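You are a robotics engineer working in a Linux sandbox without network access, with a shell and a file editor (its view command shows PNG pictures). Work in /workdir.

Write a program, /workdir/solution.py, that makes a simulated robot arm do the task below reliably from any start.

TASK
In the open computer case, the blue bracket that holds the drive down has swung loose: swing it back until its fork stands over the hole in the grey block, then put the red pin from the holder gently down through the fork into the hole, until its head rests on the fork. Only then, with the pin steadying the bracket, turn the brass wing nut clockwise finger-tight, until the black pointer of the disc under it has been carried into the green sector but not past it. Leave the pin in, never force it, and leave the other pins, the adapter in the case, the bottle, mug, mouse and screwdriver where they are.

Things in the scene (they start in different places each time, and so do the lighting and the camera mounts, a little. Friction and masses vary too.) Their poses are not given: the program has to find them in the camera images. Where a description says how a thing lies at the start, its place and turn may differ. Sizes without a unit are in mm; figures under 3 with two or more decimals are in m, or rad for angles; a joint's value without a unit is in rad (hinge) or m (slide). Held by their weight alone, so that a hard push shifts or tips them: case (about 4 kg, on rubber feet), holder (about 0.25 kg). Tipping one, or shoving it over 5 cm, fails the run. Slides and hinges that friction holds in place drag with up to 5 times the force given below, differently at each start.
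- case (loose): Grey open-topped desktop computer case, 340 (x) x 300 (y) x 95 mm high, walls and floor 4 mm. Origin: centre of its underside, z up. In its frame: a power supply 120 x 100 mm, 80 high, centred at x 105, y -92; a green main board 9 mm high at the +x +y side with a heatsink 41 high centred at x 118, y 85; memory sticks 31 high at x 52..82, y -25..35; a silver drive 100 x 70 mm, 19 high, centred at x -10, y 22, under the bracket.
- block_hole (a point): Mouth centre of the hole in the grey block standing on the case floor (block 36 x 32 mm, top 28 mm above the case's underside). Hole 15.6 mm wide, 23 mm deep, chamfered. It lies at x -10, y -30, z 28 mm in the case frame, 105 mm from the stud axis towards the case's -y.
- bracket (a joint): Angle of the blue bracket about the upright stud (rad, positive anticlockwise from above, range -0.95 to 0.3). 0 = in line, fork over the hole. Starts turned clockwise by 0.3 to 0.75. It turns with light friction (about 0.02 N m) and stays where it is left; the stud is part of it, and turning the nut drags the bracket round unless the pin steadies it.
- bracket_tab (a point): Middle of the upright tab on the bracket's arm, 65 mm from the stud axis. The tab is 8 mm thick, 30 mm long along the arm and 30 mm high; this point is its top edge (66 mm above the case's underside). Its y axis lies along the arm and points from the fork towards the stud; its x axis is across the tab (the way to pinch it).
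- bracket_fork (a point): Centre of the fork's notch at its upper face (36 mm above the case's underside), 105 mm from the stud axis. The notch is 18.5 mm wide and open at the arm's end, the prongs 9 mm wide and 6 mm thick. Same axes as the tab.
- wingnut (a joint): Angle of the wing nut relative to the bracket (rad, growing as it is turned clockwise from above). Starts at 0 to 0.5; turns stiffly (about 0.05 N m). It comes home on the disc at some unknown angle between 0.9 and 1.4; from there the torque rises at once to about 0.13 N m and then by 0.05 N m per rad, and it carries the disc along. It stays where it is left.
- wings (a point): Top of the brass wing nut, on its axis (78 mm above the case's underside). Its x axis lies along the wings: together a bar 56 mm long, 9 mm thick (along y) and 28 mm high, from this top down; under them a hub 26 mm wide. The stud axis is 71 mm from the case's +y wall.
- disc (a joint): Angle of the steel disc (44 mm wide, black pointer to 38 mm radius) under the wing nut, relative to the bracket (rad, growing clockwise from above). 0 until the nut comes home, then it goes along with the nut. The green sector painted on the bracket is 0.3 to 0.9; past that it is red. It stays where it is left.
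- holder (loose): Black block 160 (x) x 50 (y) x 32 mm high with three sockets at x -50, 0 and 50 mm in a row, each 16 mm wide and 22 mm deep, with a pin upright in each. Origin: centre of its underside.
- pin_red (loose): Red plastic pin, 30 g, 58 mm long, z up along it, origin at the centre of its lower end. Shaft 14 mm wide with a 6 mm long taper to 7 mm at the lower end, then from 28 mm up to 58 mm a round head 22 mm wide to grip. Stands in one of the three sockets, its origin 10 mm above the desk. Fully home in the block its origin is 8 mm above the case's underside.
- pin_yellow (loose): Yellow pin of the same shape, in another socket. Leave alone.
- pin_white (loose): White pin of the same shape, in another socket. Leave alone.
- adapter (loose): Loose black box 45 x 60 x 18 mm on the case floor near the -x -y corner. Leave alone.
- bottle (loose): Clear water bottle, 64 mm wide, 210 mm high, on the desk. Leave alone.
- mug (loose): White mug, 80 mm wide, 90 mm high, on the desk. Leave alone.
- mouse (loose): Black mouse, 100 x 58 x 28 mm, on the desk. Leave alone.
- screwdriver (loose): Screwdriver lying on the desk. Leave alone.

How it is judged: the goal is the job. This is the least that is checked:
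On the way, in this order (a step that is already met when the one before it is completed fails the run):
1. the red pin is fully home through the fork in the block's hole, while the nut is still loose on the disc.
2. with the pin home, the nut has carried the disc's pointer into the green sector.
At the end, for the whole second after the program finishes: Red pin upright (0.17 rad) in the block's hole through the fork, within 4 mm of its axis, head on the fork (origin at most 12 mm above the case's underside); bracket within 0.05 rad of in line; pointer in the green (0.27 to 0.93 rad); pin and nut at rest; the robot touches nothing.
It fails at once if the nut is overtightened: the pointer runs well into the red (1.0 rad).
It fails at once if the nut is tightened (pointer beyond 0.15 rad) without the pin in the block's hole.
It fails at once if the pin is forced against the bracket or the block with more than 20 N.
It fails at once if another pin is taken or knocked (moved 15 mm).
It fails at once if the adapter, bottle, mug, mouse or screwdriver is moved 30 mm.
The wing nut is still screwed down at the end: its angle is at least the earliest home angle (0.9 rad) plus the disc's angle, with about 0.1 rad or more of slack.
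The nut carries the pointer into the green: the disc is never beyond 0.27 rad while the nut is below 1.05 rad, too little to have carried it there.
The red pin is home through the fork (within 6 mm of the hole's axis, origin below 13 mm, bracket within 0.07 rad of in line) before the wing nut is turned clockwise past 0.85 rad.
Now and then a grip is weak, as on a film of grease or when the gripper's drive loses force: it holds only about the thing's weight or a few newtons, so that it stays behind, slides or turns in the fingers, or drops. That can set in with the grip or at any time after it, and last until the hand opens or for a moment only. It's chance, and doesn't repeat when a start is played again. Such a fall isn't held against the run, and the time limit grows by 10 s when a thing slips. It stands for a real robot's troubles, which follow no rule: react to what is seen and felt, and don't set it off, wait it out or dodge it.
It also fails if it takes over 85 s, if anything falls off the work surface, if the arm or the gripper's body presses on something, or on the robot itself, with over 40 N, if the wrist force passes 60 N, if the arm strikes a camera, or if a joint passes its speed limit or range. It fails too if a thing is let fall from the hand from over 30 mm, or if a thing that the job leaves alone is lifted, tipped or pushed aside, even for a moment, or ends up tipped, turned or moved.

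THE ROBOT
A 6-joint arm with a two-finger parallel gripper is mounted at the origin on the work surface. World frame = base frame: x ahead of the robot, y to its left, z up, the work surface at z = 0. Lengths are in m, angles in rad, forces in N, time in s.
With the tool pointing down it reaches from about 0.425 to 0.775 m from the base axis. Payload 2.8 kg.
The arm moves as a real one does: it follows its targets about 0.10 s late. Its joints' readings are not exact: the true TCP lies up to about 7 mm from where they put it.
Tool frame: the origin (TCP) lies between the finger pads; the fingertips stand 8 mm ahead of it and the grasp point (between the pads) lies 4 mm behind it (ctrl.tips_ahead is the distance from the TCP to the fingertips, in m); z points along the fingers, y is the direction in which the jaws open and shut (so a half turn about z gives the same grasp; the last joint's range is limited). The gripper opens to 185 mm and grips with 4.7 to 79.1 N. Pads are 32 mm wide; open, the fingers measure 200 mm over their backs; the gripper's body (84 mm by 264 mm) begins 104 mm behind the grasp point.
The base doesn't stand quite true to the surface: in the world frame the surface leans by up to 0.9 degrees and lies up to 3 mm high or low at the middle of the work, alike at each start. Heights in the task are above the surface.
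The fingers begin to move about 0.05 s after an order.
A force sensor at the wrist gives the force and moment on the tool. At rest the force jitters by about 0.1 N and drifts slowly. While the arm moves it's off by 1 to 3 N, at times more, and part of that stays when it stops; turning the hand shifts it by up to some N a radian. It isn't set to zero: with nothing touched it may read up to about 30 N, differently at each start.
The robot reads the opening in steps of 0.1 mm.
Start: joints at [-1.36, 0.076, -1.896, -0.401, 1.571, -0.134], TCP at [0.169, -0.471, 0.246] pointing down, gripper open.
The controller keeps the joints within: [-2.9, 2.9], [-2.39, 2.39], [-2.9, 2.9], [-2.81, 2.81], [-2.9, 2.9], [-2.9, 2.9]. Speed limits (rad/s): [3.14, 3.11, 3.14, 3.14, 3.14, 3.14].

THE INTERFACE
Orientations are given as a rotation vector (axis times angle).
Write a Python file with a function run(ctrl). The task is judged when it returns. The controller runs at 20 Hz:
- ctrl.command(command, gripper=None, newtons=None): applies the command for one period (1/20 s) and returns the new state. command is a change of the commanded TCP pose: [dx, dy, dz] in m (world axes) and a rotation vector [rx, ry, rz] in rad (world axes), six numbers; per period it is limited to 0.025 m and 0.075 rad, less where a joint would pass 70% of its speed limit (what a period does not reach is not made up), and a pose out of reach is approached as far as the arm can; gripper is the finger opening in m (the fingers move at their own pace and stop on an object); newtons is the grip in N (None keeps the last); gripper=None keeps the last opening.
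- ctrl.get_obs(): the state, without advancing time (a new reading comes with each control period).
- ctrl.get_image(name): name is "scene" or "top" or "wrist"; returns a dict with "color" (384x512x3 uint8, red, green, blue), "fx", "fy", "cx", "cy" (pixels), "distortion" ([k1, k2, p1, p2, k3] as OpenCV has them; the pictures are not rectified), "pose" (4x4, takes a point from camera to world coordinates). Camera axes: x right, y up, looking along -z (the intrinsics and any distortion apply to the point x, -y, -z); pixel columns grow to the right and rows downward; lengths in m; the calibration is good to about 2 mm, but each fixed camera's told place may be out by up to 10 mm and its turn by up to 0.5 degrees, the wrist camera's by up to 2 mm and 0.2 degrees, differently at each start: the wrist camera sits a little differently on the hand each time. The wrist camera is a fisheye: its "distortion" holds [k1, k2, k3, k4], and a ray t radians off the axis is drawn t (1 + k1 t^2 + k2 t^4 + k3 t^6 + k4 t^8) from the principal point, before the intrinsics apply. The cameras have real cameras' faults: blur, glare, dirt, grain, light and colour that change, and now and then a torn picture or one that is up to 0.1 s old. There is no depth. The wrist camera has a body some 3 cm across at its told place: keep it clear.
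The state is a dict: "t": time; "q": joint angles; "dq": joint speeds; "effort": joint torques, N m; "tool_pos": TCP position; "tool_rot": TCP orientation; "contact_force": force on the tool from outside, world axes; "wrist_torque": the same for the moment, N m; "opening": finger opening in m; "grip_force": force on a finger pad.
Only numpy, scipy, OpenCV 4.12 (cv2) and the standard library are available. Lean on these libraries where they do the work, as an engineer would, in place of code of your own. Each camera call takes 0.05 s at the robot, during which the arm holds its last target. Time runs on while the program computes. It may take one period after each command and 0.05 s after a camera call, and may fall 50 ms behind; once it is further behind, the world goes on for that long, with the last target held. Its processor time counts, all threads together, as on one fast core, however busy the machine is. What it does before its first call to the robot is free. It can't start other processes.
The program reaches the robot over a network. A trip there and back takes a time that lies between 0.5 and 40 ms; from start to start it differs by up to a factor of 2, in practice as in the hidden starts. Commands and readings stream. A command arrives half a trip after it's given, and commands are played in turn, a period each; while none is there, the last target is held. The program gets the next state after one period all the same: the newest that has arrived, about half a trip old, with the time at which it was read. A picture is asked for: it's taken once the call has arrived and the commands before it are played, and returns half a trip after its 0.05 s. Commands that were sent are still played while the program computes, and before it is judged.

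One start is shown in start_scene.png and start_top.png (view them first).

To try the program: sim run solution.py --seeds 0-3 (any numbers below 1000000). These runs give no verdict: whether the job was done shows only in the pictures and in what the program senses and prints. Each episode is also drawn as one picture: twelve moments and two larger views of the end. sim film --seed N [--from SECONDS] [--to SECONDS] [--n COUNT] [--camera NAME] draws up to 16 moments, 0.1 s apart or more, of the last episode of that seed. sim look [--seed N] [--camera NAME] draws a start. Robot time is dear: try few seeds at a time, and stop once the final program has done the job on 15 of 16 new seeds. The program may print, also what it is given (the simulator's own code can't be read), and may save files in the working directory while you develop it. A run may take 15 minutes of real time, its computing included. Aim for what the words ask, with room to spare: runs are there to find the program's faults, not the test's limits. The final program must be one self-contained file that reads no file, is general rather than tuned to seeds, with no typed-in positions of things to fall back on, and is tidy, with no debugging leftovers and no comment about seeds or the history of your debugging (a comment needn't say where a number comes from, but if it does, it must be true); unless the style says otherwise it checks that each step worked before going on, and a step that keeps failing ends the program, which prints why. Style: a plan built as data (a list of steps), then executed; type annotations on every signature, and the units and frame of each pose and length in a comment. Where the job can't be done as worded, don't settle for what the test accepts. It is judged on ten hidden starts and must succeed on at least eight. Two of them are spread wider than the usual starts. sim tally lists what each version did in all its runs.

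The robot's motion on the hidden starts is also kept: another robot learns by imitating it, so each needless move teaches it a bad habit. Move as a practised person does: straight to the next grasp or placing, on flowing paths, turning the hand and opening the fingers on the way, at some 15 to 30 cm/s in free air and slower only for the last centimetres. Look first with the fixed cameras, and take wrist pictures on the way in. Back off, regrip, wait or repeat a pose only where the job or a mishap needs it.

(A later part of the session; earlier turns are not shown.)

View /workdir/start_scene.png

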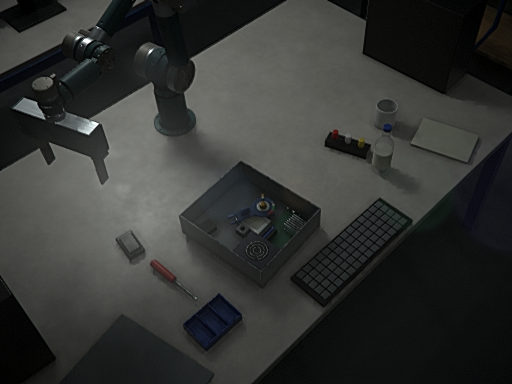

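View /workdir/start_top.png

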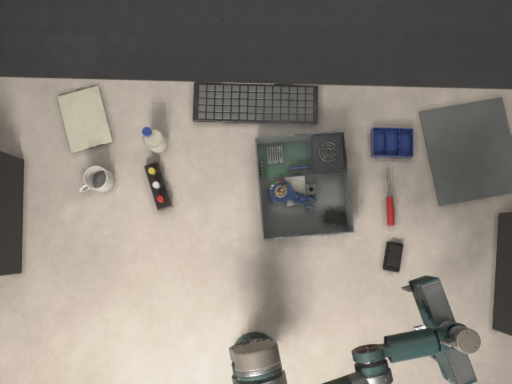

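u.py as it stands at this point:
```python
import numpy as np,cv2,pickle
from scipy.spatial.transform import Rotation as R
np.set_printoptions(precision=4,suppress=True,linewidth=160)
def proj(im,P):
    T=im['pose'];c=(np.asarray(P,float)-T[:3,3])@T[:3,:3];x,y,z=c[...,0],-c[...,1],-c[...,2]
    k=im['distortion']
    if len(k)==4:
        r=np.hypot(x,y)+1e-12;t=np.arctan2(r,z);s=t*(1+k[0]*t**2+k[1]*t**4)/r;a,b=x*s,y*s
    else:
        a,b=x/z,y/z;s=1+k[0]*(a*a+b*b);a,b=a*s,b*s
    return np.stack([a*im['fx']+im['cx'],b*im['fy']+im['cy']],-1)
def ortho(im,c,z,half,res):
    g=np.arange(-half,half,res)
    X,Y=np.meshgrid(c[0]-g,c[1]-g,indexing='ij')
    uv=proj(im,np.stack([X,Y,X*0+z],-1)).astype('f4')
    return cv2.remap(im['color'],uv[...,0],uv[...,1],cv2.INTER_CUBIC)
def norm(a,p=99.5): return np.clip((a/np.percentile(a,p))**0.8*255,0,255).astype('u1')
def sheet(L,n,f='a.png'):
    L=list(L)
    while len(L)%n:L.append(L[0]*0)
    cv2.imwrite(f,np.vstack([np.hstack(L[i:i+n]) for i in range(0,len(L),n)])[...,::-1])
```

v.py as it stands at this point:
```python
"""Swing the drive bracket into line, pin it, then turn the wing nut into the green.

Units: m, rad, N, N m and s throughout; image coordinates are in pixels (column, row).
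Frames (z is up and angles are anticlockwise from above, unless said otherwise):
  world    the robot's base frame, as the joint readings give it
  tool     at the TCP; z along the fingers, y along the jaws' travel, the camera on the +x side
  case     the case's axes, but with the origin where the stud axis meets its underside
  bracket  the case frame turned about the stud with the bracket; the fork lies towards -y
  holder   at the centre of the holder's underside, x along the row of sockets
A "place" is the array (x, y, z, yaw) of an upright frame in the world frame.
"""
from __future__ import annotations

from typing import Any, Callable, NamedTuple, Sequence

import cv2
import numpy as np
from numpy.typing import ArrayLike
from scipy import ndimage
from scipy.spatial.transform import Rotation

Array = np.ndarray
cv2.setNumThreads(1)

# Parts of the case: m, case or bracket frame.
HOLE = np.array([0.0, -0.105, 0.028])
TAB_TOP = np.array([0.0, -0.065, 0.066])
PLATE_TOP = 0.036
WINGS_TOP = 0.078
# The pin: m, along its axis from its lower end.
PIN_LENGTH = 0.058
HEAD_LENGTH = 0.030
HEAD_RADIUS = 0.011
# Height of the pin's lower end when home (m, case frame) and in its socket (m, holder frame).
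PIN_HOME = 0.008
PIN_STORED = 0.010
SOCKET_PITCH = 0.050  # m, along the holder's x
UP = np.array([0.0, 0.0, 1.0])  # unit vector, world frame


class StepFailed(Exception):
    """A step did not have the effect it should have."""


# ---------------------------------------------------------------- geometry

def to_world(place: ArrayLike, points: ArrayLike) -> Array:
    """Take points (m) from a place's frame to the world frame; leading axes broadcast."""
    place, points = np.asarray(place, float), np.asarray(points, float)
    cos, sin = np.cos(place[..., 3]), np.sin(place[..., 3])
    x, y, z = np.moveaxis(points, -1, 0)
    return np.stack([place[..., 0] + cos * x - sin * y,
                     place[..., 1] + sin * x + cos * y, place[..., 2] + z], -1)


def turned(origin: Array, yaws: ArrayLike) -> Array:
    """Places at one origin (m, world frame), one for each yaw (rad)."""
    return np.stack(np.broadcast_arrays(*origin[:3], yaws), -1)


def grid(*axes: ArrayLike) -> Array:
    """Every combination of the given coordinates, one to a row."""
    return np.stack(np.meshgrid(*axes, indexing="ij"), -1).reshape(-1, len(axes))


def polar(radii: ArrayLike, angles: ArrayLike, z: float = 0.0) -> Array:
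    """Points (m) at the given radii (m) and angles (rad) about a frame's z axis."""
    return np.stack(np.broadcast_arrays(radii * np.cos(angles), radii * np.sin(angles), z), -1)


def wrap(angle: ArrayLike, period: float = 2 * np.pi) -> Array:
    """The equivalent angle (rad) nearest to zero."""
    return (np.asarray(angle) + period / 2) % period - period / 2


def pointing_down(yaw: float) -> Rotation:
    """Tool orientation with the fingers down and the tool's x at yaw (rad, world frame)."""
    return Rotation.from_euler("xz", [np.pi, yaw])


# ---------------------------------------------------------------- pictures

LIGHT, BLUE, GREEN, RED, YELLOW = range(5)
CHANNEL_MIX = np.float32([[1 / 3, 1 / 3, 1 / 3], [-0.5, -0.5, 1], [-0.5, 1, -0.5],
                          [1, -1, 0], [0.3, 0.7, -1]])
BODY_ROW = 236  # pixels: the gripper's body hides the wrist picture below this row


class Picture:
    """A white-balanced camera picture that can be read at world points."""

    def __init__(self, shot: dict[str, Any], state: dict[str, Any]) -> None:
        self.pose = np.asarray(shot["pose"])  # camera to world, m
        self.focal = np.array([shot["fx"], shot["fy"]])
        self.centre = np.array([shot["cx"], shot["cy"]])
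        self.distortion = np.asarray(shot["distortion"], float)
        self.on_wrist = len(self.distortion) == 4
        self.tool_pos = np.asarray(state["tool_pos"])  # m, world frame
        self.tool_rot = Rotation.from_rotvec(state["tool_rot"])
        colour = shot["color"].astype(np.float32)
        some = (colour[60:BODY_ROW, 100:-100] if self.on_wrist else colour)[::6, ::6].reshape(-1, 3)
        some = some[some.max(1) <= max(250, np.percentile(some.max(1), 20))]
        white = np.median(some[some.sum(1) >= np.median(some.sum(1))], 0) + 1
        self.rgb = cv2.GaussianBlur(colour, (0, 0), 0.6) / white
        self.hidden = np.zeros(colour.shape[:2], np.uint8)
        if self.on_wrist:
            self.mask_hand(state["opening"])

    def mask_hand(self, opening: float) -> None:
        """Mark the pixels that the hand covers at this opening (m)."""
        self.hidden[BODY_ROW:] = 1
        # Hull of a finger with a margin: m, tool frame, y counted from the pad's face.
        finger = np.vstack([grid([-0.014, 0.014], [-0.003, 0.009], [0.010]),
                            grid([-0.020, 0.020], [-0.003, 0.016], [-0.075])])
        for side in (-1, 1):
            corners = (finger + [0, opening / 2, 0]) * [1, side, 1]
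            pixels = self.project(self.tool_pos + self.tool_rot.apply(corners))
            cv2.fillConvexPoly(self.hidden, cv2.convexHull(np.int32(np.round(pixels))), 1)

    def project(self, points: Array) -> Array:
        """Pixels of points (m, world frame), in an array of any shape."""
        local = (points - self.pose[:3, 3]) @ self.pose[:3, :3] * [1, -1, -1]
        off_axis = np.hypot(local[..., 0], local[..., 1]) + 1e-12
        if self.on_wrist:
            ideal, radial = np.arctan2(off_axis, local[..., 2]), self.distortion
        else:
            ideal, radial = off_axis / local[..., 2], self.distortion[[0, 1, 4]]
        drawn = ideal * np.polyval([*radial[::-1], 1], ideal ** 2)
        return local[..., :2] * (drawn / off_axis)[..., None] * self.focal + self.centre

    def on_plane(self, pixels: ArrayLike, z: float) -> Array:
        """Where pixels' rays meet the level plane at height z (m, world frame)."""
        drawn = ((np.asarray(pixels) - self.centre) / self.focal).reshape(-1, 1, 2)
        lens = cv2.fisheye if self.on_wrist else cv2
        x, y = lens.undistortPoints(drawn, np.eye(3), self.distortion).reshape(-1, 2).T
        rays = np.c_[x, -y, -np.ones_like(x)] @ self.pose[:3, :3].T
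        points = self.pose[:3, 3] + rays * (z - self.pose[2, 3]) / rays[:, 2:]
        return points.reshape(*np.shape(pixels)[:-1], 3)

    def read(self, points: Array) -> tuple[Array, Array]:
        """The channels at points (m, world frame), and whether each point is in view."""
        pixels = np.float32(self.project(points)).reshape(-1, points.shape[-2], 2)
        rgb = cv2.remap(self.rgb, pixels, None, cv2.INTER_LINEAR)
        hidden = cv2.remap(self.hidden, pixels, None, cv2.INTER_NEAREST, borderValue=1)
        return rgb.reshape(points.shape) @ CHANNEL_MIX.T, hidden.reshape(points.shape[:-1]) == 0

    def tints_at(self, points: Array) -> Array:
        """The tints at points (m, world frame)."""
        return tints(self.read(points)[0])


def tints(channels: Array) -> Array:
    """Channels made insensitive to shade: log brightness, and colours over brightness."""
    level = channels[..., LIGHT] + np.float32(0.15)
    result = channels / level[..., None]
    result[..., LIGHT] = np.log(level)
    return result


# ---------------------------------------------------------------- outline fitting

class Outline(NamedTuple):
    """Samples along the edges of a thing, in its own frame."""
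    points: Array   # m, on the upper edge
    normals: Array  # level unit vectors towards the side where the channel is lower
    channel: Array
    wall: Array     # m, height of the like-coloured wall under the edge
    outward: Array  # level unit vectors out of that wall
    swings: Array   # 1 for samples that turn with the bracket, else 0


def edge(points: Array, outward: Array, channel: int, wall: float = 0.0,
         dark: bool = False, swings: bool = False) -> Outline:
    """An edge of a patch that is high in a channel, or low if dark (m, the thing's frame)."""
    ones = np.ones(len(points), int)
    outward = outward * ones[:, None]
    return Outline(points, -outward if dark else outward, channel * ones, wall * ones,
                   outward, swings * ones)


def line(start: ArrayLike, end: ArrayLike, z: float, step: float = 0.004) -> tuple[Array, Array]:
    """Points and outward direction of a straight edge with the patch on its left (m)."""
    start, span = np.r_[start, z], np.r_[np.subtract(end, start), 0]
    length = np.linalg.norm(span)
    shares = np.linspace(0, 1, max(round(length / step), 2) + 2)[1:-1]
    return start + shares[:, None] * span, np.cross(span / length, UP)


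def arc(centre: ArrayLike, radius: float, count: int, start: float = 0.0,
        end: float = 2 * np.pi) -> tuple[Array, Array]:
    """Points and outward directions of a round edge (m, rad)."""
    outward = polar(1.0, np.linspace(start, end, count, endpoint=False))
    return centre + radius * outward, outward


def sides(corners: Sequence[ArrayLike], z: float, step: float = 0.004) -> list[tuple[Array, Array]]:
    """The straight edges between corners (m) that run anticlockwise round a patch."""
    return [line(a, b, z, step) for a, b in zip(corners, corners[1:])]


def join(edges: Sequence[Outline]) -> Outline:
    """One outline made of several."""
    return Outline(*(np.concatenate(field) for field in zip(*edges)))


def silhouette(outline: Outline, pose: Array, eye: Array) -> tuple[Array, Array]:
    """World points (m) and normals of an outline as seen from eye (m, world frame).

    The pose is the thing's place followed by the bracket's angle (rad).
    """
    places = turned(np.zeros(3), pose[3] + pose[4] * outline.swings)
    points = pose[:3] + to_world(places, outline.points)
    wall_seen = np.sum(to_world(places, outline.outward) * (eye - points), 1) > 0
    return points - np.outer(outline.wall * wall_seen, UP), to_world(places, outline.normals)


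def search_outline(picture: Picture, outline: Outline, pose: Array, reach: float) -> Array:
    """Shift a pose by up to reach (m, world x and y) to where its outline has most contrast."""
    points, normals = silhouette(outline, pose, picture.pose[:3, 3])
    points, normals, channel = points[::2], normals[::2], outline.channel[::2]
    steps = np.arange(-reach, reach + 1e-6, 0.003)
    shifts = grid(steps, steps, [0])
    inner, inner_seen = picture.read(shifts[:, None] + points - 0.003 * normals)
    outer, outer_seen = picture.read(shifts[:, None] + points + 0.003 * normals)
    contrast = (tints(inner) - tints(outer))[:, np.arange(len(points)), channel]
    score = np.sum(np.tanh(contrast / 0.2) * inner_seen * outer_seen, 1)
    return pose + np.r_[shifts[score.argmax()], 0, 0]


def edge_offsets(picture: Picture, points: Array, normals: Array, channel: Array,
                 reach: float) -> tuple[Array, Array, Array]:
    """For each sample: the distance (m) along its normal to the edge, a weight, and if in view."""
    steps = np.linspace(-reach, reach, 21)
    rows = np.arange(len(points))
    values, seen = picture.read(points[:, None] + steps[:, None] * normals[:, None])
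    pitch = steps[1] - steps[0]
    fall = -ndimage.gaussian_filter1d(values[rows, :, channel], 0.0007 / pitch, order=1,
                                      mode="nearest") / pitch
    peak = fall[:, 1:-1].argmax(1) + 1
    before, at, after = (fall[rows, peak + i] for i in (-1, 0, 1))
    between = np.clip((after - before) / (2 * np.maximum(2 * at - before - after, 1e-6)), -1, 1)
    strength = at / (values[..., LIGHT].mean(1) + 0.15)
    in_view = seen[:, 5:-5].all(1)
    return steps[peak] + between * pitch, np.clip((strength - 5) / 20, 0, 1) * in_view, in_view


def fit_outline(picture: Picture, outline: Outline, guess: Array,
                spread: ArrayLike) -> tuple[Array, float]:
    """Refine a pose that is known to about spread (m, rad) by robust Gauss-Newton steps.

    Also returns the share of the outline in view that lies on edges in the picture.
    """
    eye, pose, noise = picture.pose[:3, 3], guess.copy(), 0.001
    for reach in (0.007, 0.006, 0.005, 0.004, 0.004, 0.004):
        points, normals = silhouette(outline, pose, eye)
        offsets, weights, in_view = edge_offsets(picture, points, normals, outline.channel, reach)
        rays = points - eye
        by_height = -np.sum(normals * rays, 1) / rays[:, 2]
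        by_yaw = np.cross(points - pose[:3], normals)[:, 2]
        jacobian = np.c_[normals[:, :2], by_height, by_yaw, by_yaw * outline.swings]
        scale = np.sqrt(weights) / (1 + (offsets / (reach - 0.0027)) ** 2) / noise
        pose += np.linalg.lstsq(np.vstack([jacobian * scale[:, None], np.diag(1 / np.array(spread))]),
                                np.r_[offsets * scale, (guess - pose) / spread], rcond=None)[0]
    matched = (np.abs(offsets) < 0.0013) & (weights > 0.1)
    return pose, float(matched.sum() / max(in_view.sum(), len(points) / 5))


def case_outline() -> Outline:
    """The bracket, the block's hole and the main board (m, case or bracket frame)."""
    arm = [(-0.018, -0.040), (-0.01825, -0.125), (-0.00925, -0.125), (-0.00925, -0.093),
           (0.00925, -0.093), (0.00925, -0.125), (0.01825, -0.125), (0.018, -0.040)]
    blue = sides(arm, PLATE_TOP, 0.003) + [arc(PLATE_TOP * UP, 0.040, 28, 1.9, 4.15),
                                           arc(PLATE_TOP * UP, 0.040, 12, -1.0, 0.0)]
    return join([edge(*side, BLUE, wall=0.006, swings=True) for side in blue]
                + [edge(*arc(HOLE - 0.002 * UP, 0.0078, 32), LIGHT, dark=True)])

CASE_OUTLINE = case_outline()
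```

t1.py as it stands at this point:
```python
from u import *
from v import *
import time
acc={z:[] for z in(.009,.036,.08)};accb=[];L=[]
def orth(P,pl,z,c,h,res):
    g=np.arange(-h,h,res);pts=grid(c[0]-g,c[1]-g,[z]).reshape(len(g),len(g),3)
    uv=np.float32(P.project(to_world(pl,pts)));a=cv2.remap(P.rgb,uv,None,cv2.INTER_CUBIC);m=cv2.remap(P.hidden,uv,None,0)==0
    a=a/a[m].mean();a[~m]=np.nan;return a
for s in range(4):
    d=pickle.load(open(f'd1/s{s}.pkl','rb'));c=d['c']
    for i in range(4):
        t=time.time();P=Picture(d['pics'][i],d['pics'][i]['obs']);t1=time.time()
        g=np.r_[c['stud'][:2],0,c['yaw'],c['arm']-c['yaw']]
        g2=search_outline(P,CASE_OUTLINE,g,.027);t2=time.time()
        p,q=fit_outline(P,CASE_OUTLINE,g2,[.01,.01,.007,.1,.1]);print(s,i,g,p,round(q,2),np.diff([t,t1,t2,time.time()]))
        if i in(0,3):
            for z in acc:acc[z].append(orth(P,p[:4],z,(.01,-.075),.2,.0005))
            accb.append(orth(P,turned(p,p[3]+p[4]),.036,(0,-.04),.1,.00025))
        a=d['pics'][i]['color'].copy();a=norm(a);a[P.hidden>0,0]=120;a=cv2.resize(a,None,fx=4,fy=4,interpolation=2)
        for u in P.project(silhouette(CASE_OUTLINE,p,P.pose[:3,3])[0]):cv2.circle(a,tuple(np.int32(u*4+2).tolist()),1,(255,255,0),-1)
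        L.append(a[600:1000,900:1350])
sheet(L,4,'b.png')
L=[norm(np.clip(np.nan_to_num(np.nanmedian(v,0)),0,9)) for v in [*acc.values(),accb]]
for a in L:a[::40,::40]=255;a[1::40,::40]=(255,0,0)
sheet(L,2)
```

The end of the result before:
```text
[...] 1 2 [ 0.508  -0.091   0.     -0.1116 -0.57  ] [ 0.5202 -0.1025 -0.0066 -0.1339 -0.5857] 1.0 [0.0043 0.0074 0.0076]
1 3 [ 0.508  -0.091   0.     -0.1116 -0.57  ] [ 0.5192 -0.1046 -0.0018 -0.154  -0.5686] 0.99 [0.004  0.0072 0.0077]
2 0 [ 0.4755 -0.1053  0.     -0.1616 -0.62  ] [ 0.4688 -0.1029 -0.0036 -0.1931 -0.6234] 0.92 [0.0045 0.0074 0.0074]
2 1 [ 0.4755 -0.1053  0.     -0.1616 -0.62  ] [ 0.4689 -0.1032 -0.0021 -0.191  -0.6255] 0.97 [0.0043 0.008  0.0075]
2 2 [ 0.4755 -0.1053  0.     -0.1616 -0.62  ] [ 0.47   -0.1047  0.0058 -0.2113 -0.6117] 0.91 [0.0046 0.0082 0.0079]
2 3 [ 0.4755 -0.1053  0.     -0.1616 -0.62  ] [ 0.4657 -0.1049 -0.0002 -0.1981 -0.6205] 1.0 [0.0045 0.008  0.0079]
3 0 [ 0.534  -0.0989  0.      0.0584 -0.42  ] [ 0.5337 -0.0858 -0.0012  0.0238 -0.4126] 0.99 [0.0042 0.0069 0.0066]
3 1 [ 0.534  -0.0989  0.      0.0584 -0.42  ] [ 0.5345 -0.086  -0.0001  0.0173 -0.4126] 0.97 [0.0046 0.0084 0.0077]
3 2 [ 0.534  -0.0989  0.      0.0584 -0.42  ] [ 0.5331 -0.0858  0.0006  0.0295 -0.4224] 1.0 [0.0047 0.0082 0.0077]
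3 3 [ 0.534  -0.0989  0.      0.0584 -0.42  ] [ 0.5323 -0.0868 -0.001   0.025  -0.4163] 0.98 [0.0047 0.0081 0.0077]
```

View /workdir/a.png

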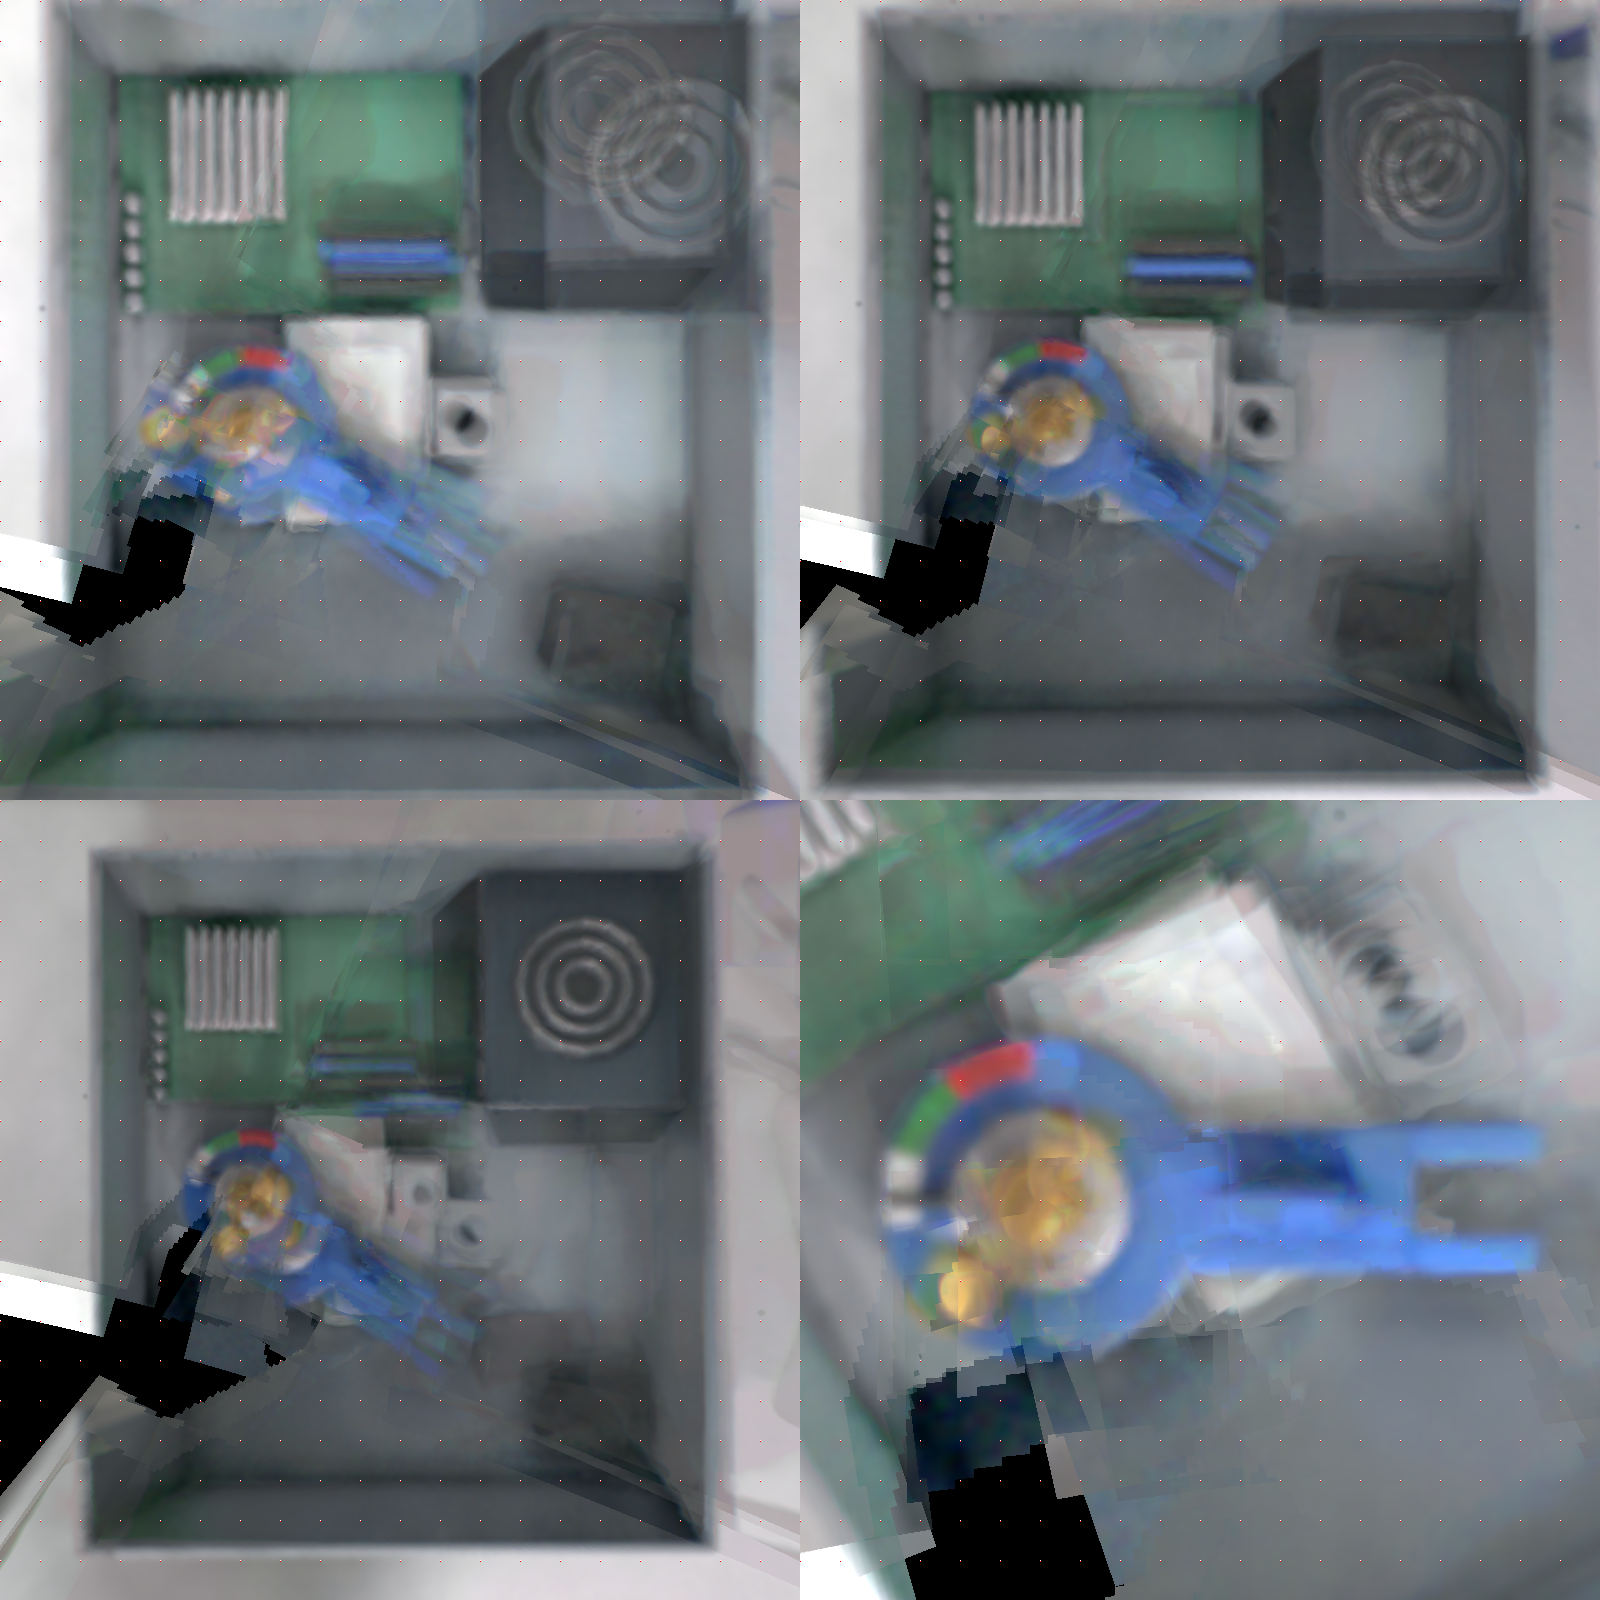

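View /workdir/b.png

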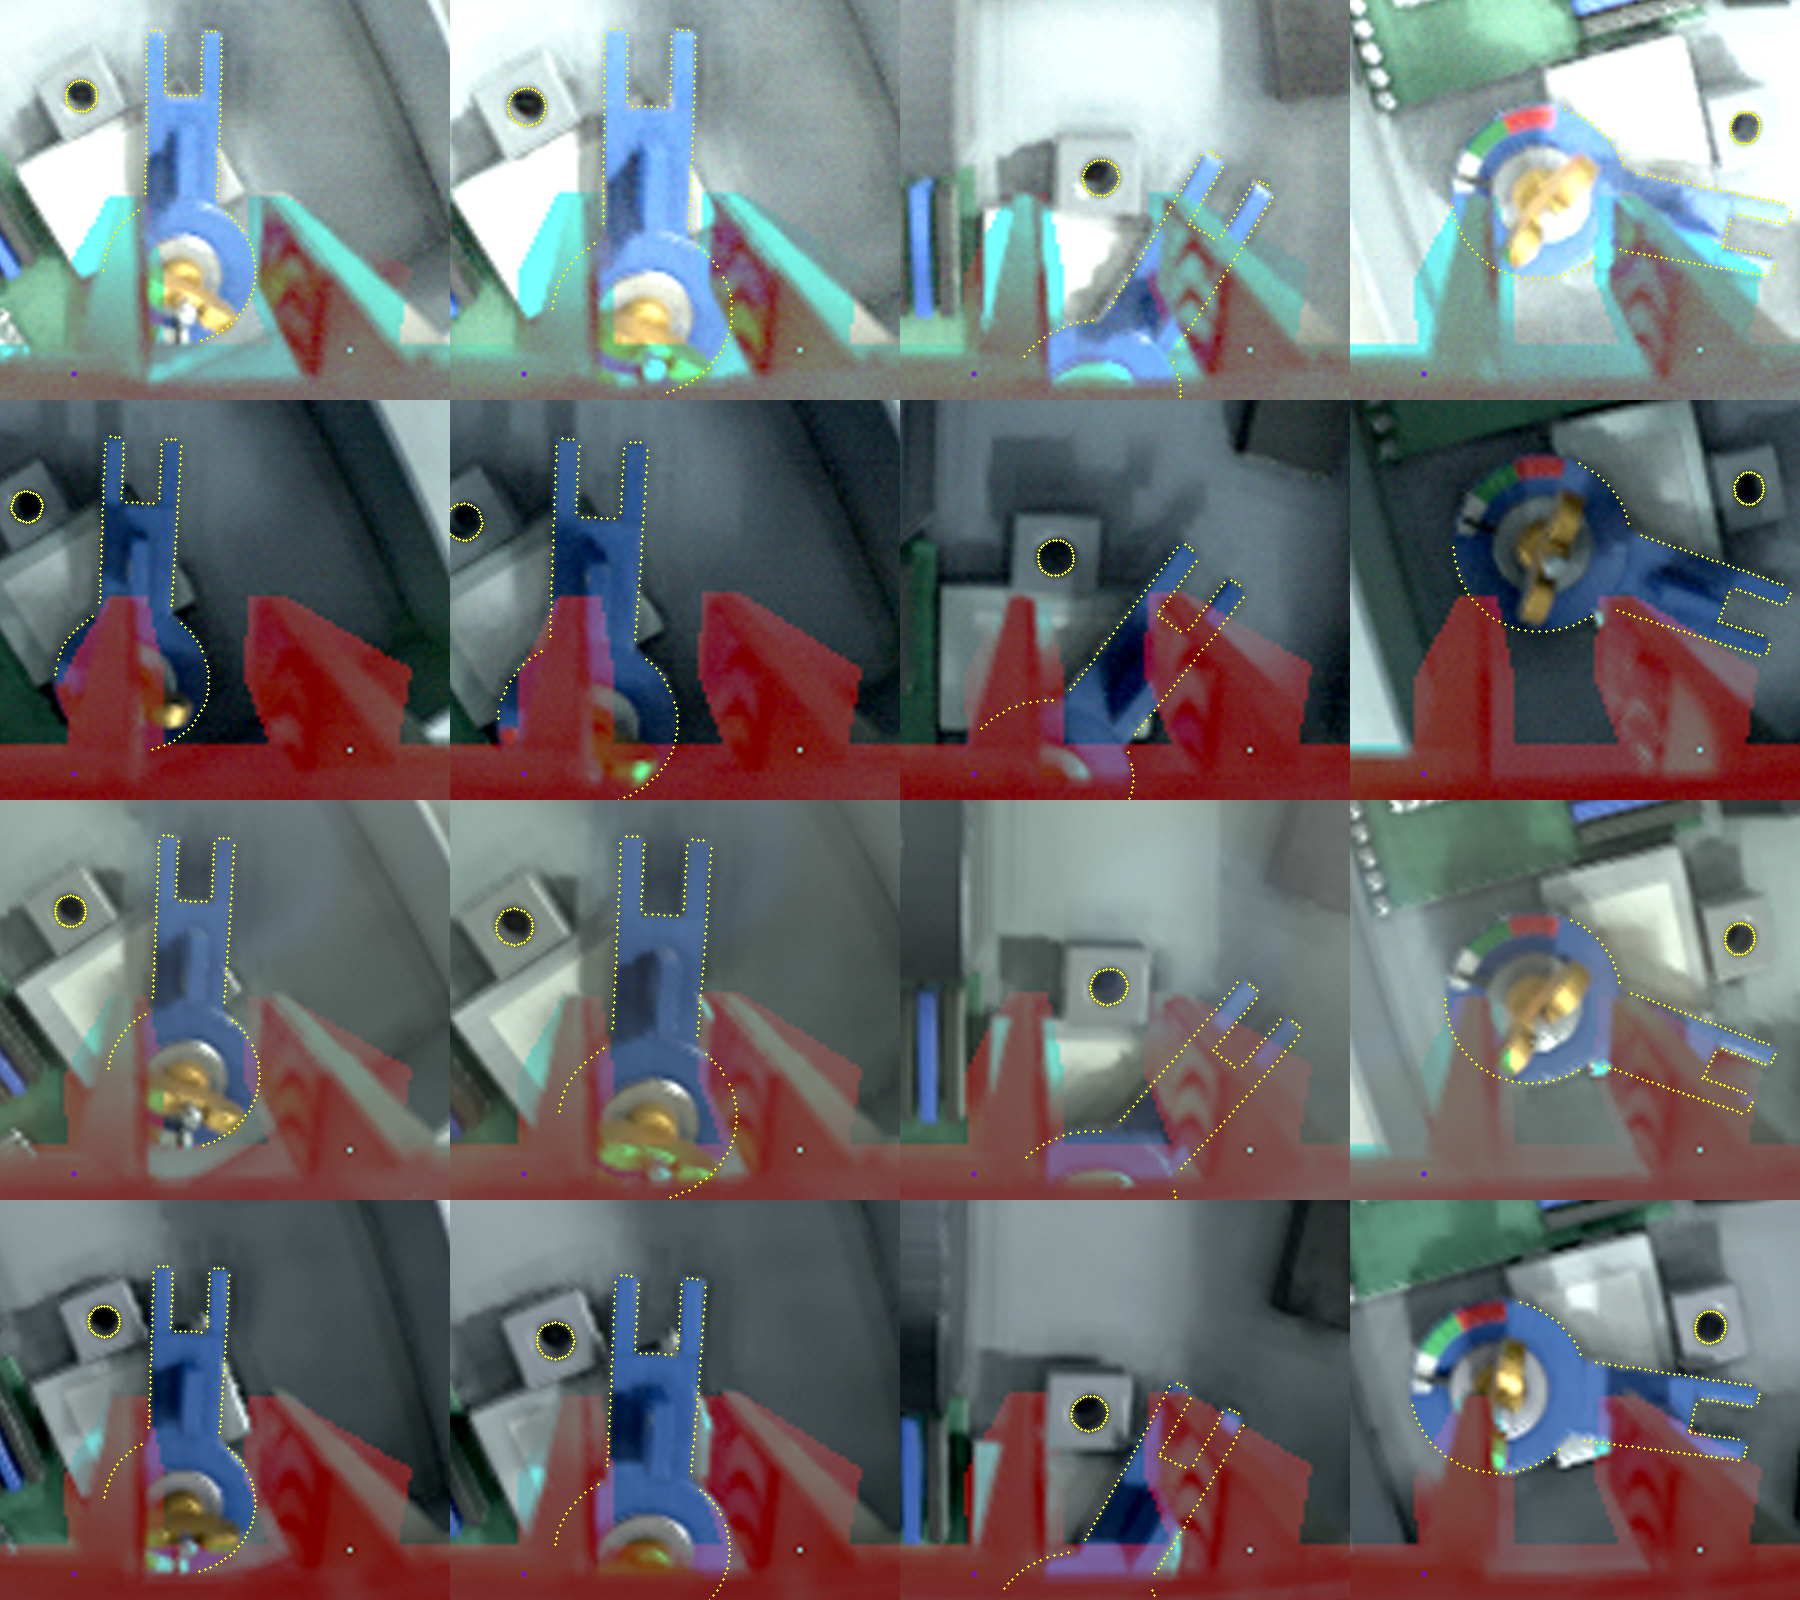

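```bash
cd /workdir; python3 - <<'E'
s=open('v.py').read()
s=s[:s.index('def fit_outline')]+'''def fit_outline(picture: Picture, outline: Outline, guess: Array, spread: ArrayLike,
                reach: float = 0.007) -> tuple[Array, float]:
    """Refine a pose known to about spread (m, rad) from the edges within reach (m) of it.

    Also returns the share of the outline in view that lies on edges in the picture.
    """
    eye, pose, noise = picture.pose[:3, 3], guess.copy(), 0.001
    for span in np.r_[np.linspace(reach, 0.004, 4), 0.004]:
        points, normals = silhouette(outline, pose, eye)
        offsets, weights, in_view = edge_offsets(picture, points, normals, outline.channel, span)
        rays = points - eye
        by_height = -np.sum(normals * rays, 1) / rays[:, 2]
        by_yaw = np.cross(points - pose[:3], normals)[:, 2]
        jacobian = np.c_[normals[:, :2], by_height, by_yaw, by_yaw * outline.swings]
        trust = np.sqrt(weights) / (1 + (offsets / (span - 0.0025)) ** 2) / noise
        system = np.vstack([jacobian * trust[:, None], np.diag(1 / np.array(spread))])
        pose += np.linalg.lstsq(system, np.r_[offsets * trust, (guess - pose) / spread], None)[0]
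    matched = (np.abs(offsets) < 0.0015) & (weights > 0.05)
    return pose, float(matched.sum() / max(in_view.sum(), len(points) / 5))


def bracket_outline() -> Outline:
    """The bracket (m, bracket frame) and the block's hole (m, case frame)."""
    arm = [(-0.018, -0.040), (-0.01825, -0.125), (-0.00925, -0.125), (-0.00925, -0.094),
           (0.00925, -0.094), (0.00925, -0.125), (0.01825, -0.125), (0.018, -0.040)]
    blue = sides(arm, PLATE_TOP, 0.003) + [arc(PLATE_TOP * UP, 0.040, 28, 1.9, 4.15),
                                           arc(PLATE_TOP * UP, 0.040, 12, -1.0, 0.0)]
    return join([edge(*side, BLUE, wall=0.006, swings=True) for side in blue]
                + [edge(*arc(HOLE - 0.002 * UP, 0.0078, 32), LIGHT, dark=True)])


def landmark_outline() -> Outline:
    """The rings of the power supply's grille and the blue memory stick (m, case frame)."""
    fan = np.array([0.115, -0.167, 0.081])
    rings = [edge(*arc(fan, radius + side * 0.0018, 20), LIGHT, dark=side < 0)
             for radius in (0.022, 0.032) for side in (-1, 1)]
    stick = [line((0.073, -0.042), (0.073, -0.098), 0.031),
             line((0.081, -0.098), (0.081, -0.042), 0.031)]
    return join(rings + [edge(*side, BLUE) for side in stick])


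def head_outline(x: float, channel: int, top: float) -> Outline:
    """The head of an upright pin whose top is centred at (x, 0, top) (m, the thing's frame)."""
    return edge(*arc(np.array([x, 0, top]), HEAD_RADIUS, 32), channel, wall=HEAD_LENGTH)


def holder_outline(sockets: Array) -> Outline:
    """The holder with the red, yellow and white pins at x = sockets (m, holder frame)."""
    corners = [(-0.08, -0.025), (0.08, -0.025), (0.08, 0.025), (-0.08, 0.025), (-0.08, -0.025)]
    block = [edge(*side, LIGHT, wall=0.032, dark=True) for side in sides(corners, 0.032, 0.008)]
    return join(block + [head_outline(x, channel, PIN_STORED + PIN_LENGTH)
                         for x, channel in zip(sockets, (RED, YELLOW, LIGHT))])


BRACKET_OUTLINE = bracket_outline()
CASE_OUTLINE = join([BRACKET_OUTLINE, landmark_outline()])
'''
s=s.replace("grid([-0.014, 0.014], [-0.003, 0.009], [0.010])","grid([-0.014, 0.014], [-0.002, 0.007], [0.010])").replace("grid([-0.020, 0.020], [-0.003, 0.016], [-0.075])","grid([-0.020, 0.020], [-0.002, 0.015], [-0.100])").replace("BODY_ROW = 236","BODY_ROW = 238")
open('v.py','w').write(s)
E
cat > t2.py <<'E'
from u import *
from v import *
L=[];O=[];W=[]
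socks={0:(.05,-.05,0),1:(-.05,0,.05),2:(0,.05,-.05),3:(-.05,.05,0)};socks[0]=(-.05,.05,0)
for s in range(4):
    d=pickle.load(open(f'd1/s{s}.pkl','rb'));c=d['c']
    for i in range(4):
        P=Picture(d['pics'][i],d['pics'][i]['obs'])
        g=np.r_[c['stud'][:2],0,c['yaw'],c['arm']-c['yaw']]
        g2=search_outline(P,BRACKET_OUTLINE,g,.027)
        p,q=fit_outline(P,BRACKET_OUTLINE,g2,[.01,.01,.004,.1,.1])
        p2,q2=fit_outline(P,CASE_OUTLINE,p,[.01,.01,.007,.1,.1],.005);print(s,i,p,p2,round(q,2),round(q2,2),to_world(p2[:4],HOLE))
        o,w,_=edge_offsets(P,*silhouette(CASE_OUTLINE,p2,P.pose[:3,3]),CASE_OUTLINE.channel,.004);O.append(np.where(w>.1,o,np.nan))
    for i in (4,5):
        P=Picture(d['pics'][i],d['pics'][i]['obs']);H=holder_outline(socks[s])
        g=np.r_[to_world(np.r_[c['pin'][:2],0,c['row']],[c['mid']*.05,0,0]),c['row'],0]
        p,q=fit_outline(P,H,search_outline(P,H,g,.027),[.01,.01,.007,.1,.1]);print('  H',g,p,q,to_world(p[:4],[socks[s][0],0,0]))
        a=d['pics'][i]['color'].copy();a=norm(a);a=cv2.resize(a,None,fx=4,fy=4,interpolation=2)
        for u in P.project(silhouette(H,p,P.pose[:3,3])[0]):cv2.circle(a,tuple(np.int32(u*4+2).tolist()),1,(0,255,255),-1)
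        L.append(a[450:1000,900:1250])
sheet(L,4,'b.png')
print(np.round(np.nanmedian(O,0)*1e3,1))
E
python3 t2.py 2>/dev/null
```

View /workdir/b.png

```text
0 0 [ 0.523   0.0926 -0.0033 -0.2235 -0.5015] [ 0.5229  0.0924 -0.0016 -0.214  -0.5103] 0.9 0.87 [ 0.5006 -0.0102  0.0264]
0 1 [ 0.5233  0.0923 -0.0002 -0.2272 -0.4982] [ 0.5231  0.0925 -0.0009 -0.2162 -0.5073] 0.91 0.87 [ 0.5005 -0.0101  0.0271]
0 2 [ 0.5202  0.0935 -0.0004 -0.2039 -0.5043] [ 0.5216  0.0929  0.0003 -0.2149 -0.5049] 0.93 0.97 [ 0.4992 -0.0097  0.0283]
0 3 [ 0.5209  0.092   0.0007 -0.2207 -0.4938] [ 0.5196  0.0917 -0.0011 -0.2095 -0.5001] 0.84 0.81 [ 0.4978 -0.011   0.0269]
  H [ 0.56    0.2772  0.     -3.1416  0.    ] [ 0.5487  0.273  -0.0056 -3.1037  0.    ] 0.9294117647058824 [ 0.5987  0.2749 -0.0056]
  H [ 0.56    0.2772  0.     -3.1416  0.    ] [ 0.5517  0.2732 -0.0004 -3.1011  0.    ] 0.8333333333333334 [ 0.6017  0.2752 -0.0004]
1 0 [ 0.5226 -0.1057 -0.0011 -0.1542 -0.5697] [ 0.5223 -0.1059 -0.001  -0.1525 -0.5707] 0.99 0.94 [ 0.5064 -0.2097  0.027 ]
1 1 [ 0.523  -0.1057 -0.0005 -0.1567 -0.5671] [ 0.5228 -0.106  -0.001  -0.1543 -0.5699] 1.0 0.91 [ 0.5066 -0.2097  0.027 ]
1 2 [ 0.5208 -0.103  -0.0045 -0.1393 -0.5813] [ 0.5224 -0.1047 -0.     -0.1547 -0.5744] 1.0 0.99 [ 0.5062 -0.2084  0.028 ]
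1 3 [ 0.5192 -0.1046 -0.0021 -0.1547 -0.5681] [ 0.5195 -0.1045 -0.0011 -0.1499 -0.5728] 0.99 0.97 [ 0.5038 -0.2083  0.0269]
  H [ 0.4333  0.3301  0.     -2.7816  0.    ] [ 0.4407  0.3132 -0.0052 -2.7544  0.    ] 0.9318181818181818 [ 0.487   0.3321 -0.0052]
  H [ 0.4333  0.3301  0.     -2.7816  0.    ] [ 0.441   0.3128 -0.0072 -2.7473  0.    ] 0.9148936170212766 [ 0.4872  0.332  -0.0072]
2 0 [ 0.4689 -0.1028 -0.0037 -0.1945 -0.6225] [ 0.4683 -0.1033 -0.0019 -0.1873 -0.6272] 0.92 0.91 [ 0.4488 -0.2064  0.0261]
2 1 [ 0.4691 -0.1032 -0.0018 -0.1942 -0.6234] [ 0.4683 -0.1036 -0.0015 -0.1854 -0.6287] 0.97 0.94 [ 0.449  -0.2068  0.0265]
2 2 [ 0.469  -0.1038  0.0037 -0.2022 -0.6161] [ 0.4677 -0.1028  0.0003 -0.1887 -0.6274] 0.93 0.97 [ 0.448  -0.206   0.0283]
2 3 [ 0.4656 -0.1049 -0.0004 -0.1978 -0.6197] [ 0.4651 -0.1049 -0.001  -0.1833 -0.6322] 0.98 0.98 [ 0.446  -0.2082  0.027 ]
  H [ 0.441   0.3235  0.     -0.1716  0.    ] [ 0.4277  0.318  -0.0055 -0.2253  0.    ] 0.8264462809917356 [ 0.4277  0.318  -0.0055]
  H [ 0.441   0.3235  0.     -0.1716  0.    ] [ 0.426   0.3152 -0.0155 -0.213   0.    ] 0.7532467532467533 [ 0.426   0.3152 -0.0155]
3 0 [ 0.5337 -0.0857 -0.0007  0.0236 -0.4114] [ 0.5335 -0.0861  0.0001  0.029  -0.416 ] 0.98 0.97 [ 0.5366 -0.1911  0.0281]
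3 1 [ 0.5345 -0.0859 -0.0002  0.0172 -0.4121] [ 0.5337 -0.0862  0.0001  0.0277 -0.4162] 0.96 0.95 [ 0.5366 -0.1912  0.0281]
3 2 [ 0.5328 -0.0854 -0.0006  0.0316 -0.4229] [ 0.5335 -0.0862  0.0012  0.0286 -0.4257] 0.98 0.95 [ 0.5365 -0.1912  0.0292]
3 3 [ 0.5323 -0.0868 -0.0011  0.025  -0.4163] [ 0.5323 -0.0868 -0.0007  0.0345 -0.4249] 0.98 0.96 [ 0.5359 -0.1917  0.0273]
  H [0.4027 0.3901 0.     0.2184 0.    ] [ 0.3988  0.3967 -0.0044  0.2468  0.    ] 0.9714285714285714 [ 0.3503  0.3845 -0.0044]
  H [0.4027 0.3901 0.     0.2184 0.    ] [ 0.3992  0.3968 -0.0043  0.247   0.    ] 0.9849624060150376 [ 0.3507  0.3846 -0.0043]
[-0.3 -0.5 -0.5 -0.6 -0.7 -0.4 -0.2 -0.3 -0.2 -0.1 -0.1  0.  -0.1 -0.2 -0.3 -0.2 -0.2 -0.4 -0.4 -0.4 -0.1 -0.3 -0.3 -0.5 -0.2 -0.3 -0.4 -0.5 -0.6 -0.5 -0.7
 -0.4 -0.4 -0.3 -0.3 -0.2 -0.2 -0.2 -0.1 -0.4 -0.6 -1.5 -1.5 -1.5 -1.6 -1.4 -1.6  0.2  0.3  0.2  0.2 -0.  -0.2 -0.1 -0.1 -0.1 -0.2 -0.5 -0.4 -0.5  0.1 -0.
  0.1  0.  -0.1 -0.1  0.1  0.2  0.2  0.2  0.1  0.1 -0.1 -0.2 -0.2 -0.3 -0.4 -0.4 -0.4 -0.3 -0.5 -0.3 -0.2 -0.5 -0.3 -0.3 -0.2 -0.  -0.1  0.1  0.3  0.1 -0.3
  0.1  0.   0.4  1.7  1.9  0.7 -0.5 -0.1 -0.4 -0.5  0.   0.1  0.1  0.2 -0.1  0.1  0.   0.1 -0.1 -0.1  0.2 -0.   0.2 -0.6 -0.2 -0.4 -0.1 -0.1 -0.1  0.   0.1
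  0.1  0.   0.3  0.1  0.4  0.4  0.4  0.3  0.3  0.3  0.  -0.1 -0.2 -0.4 -0.3  0.  -0.1 -0.1 -0.2 -0.3 -0.5 -0.7 -0.7 -0.5 -0.3 -0.3 -0.2 -0.2  0.  -0.1  0.4
  0.3  0.3  0.6  0.4  0.5  0.6  0.4  0.4  0.5  0.4  0.6  1.   1.1  1.3  1.1  1.   0.8  0.5  1.   0.7  0.3  0.3  0.2  0.3  0.7  0.3  0.2 -0.3 -0.  -0.2 -0.3
 -0.4 -0.7 -0.9 -0.5 -0.3 -0.5 -0.4 -0.4 -0.1  0.   0.2  0.2  0.4  0.3  0.6  0.6  0.6  0.7  0.6  0.7  0.8  1.2  1.4  1.2  1.1  0.9  0.8  0.8  0.7  0.5  0.4
  0.6  0.3  0.7  0.4 -0.1 -0.4 -0.4 -0.4 -0.4 -0.5 -1.  -1.1 -0.8 -0.5 -0.6 -0.8 -0.6 -0.2 -0.1 -0.   0.  -0.1  0.1  0.6  0.6  0.5  0.5  0.4  0.4  0.6  0.6
  0.7  0.5  0.7  0.6  0.6  0.5  0.1  0.1  0.1  0.2  0.2  0.  -0.   0.1 -0.1 -0.1 -0.1 -0.1 -0.3 -0.2]
```

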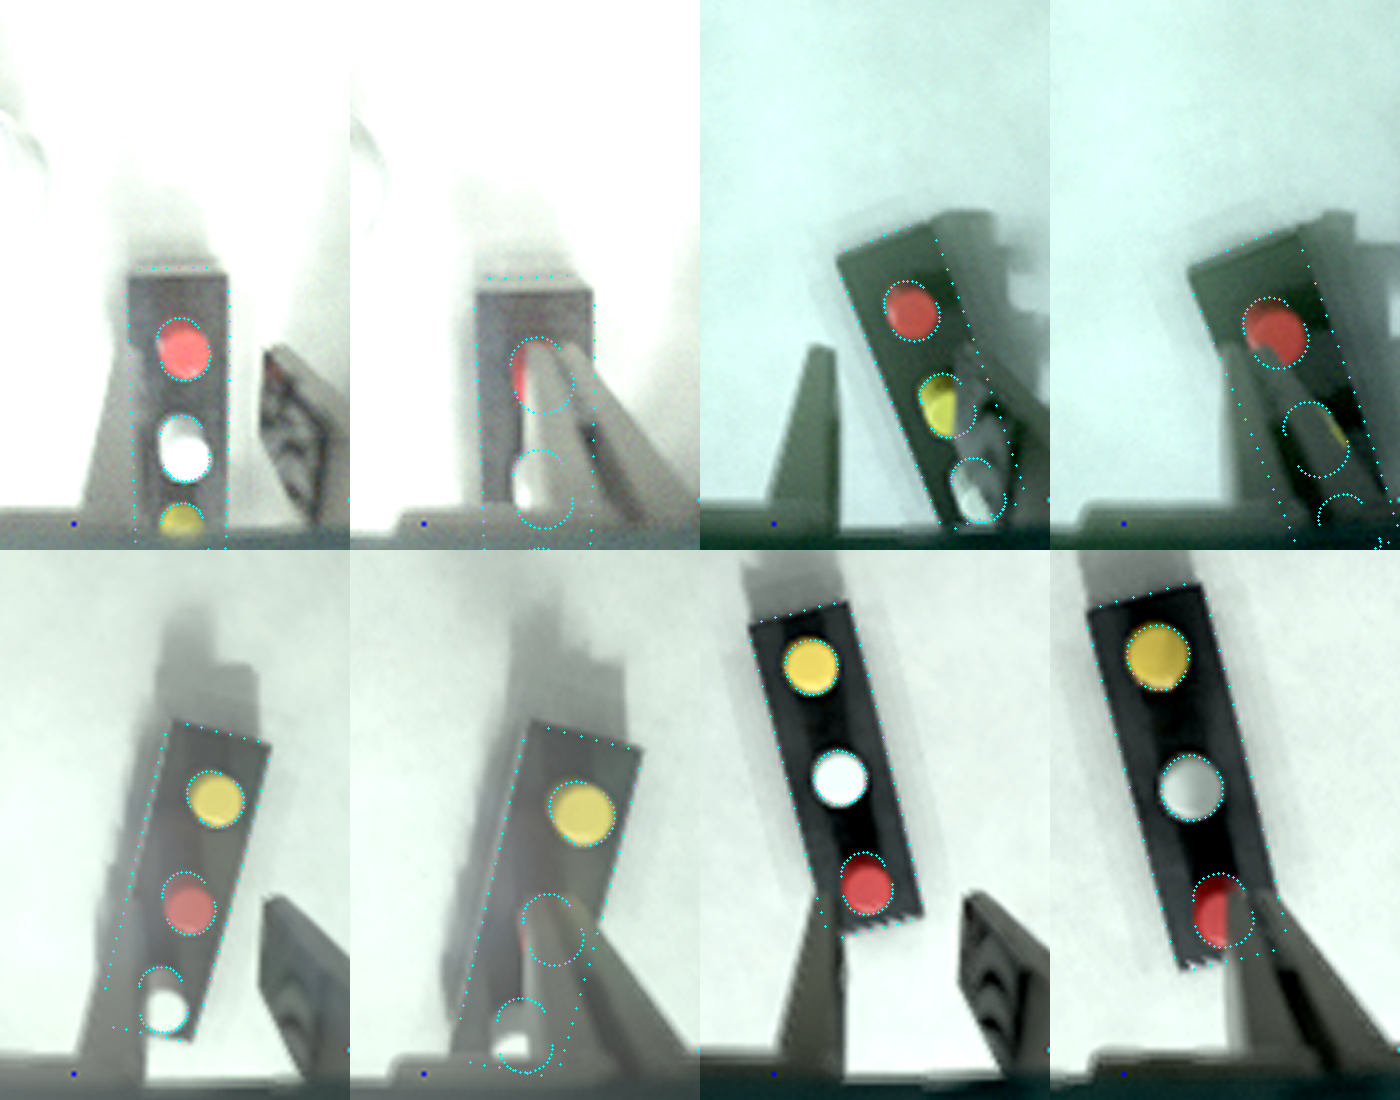

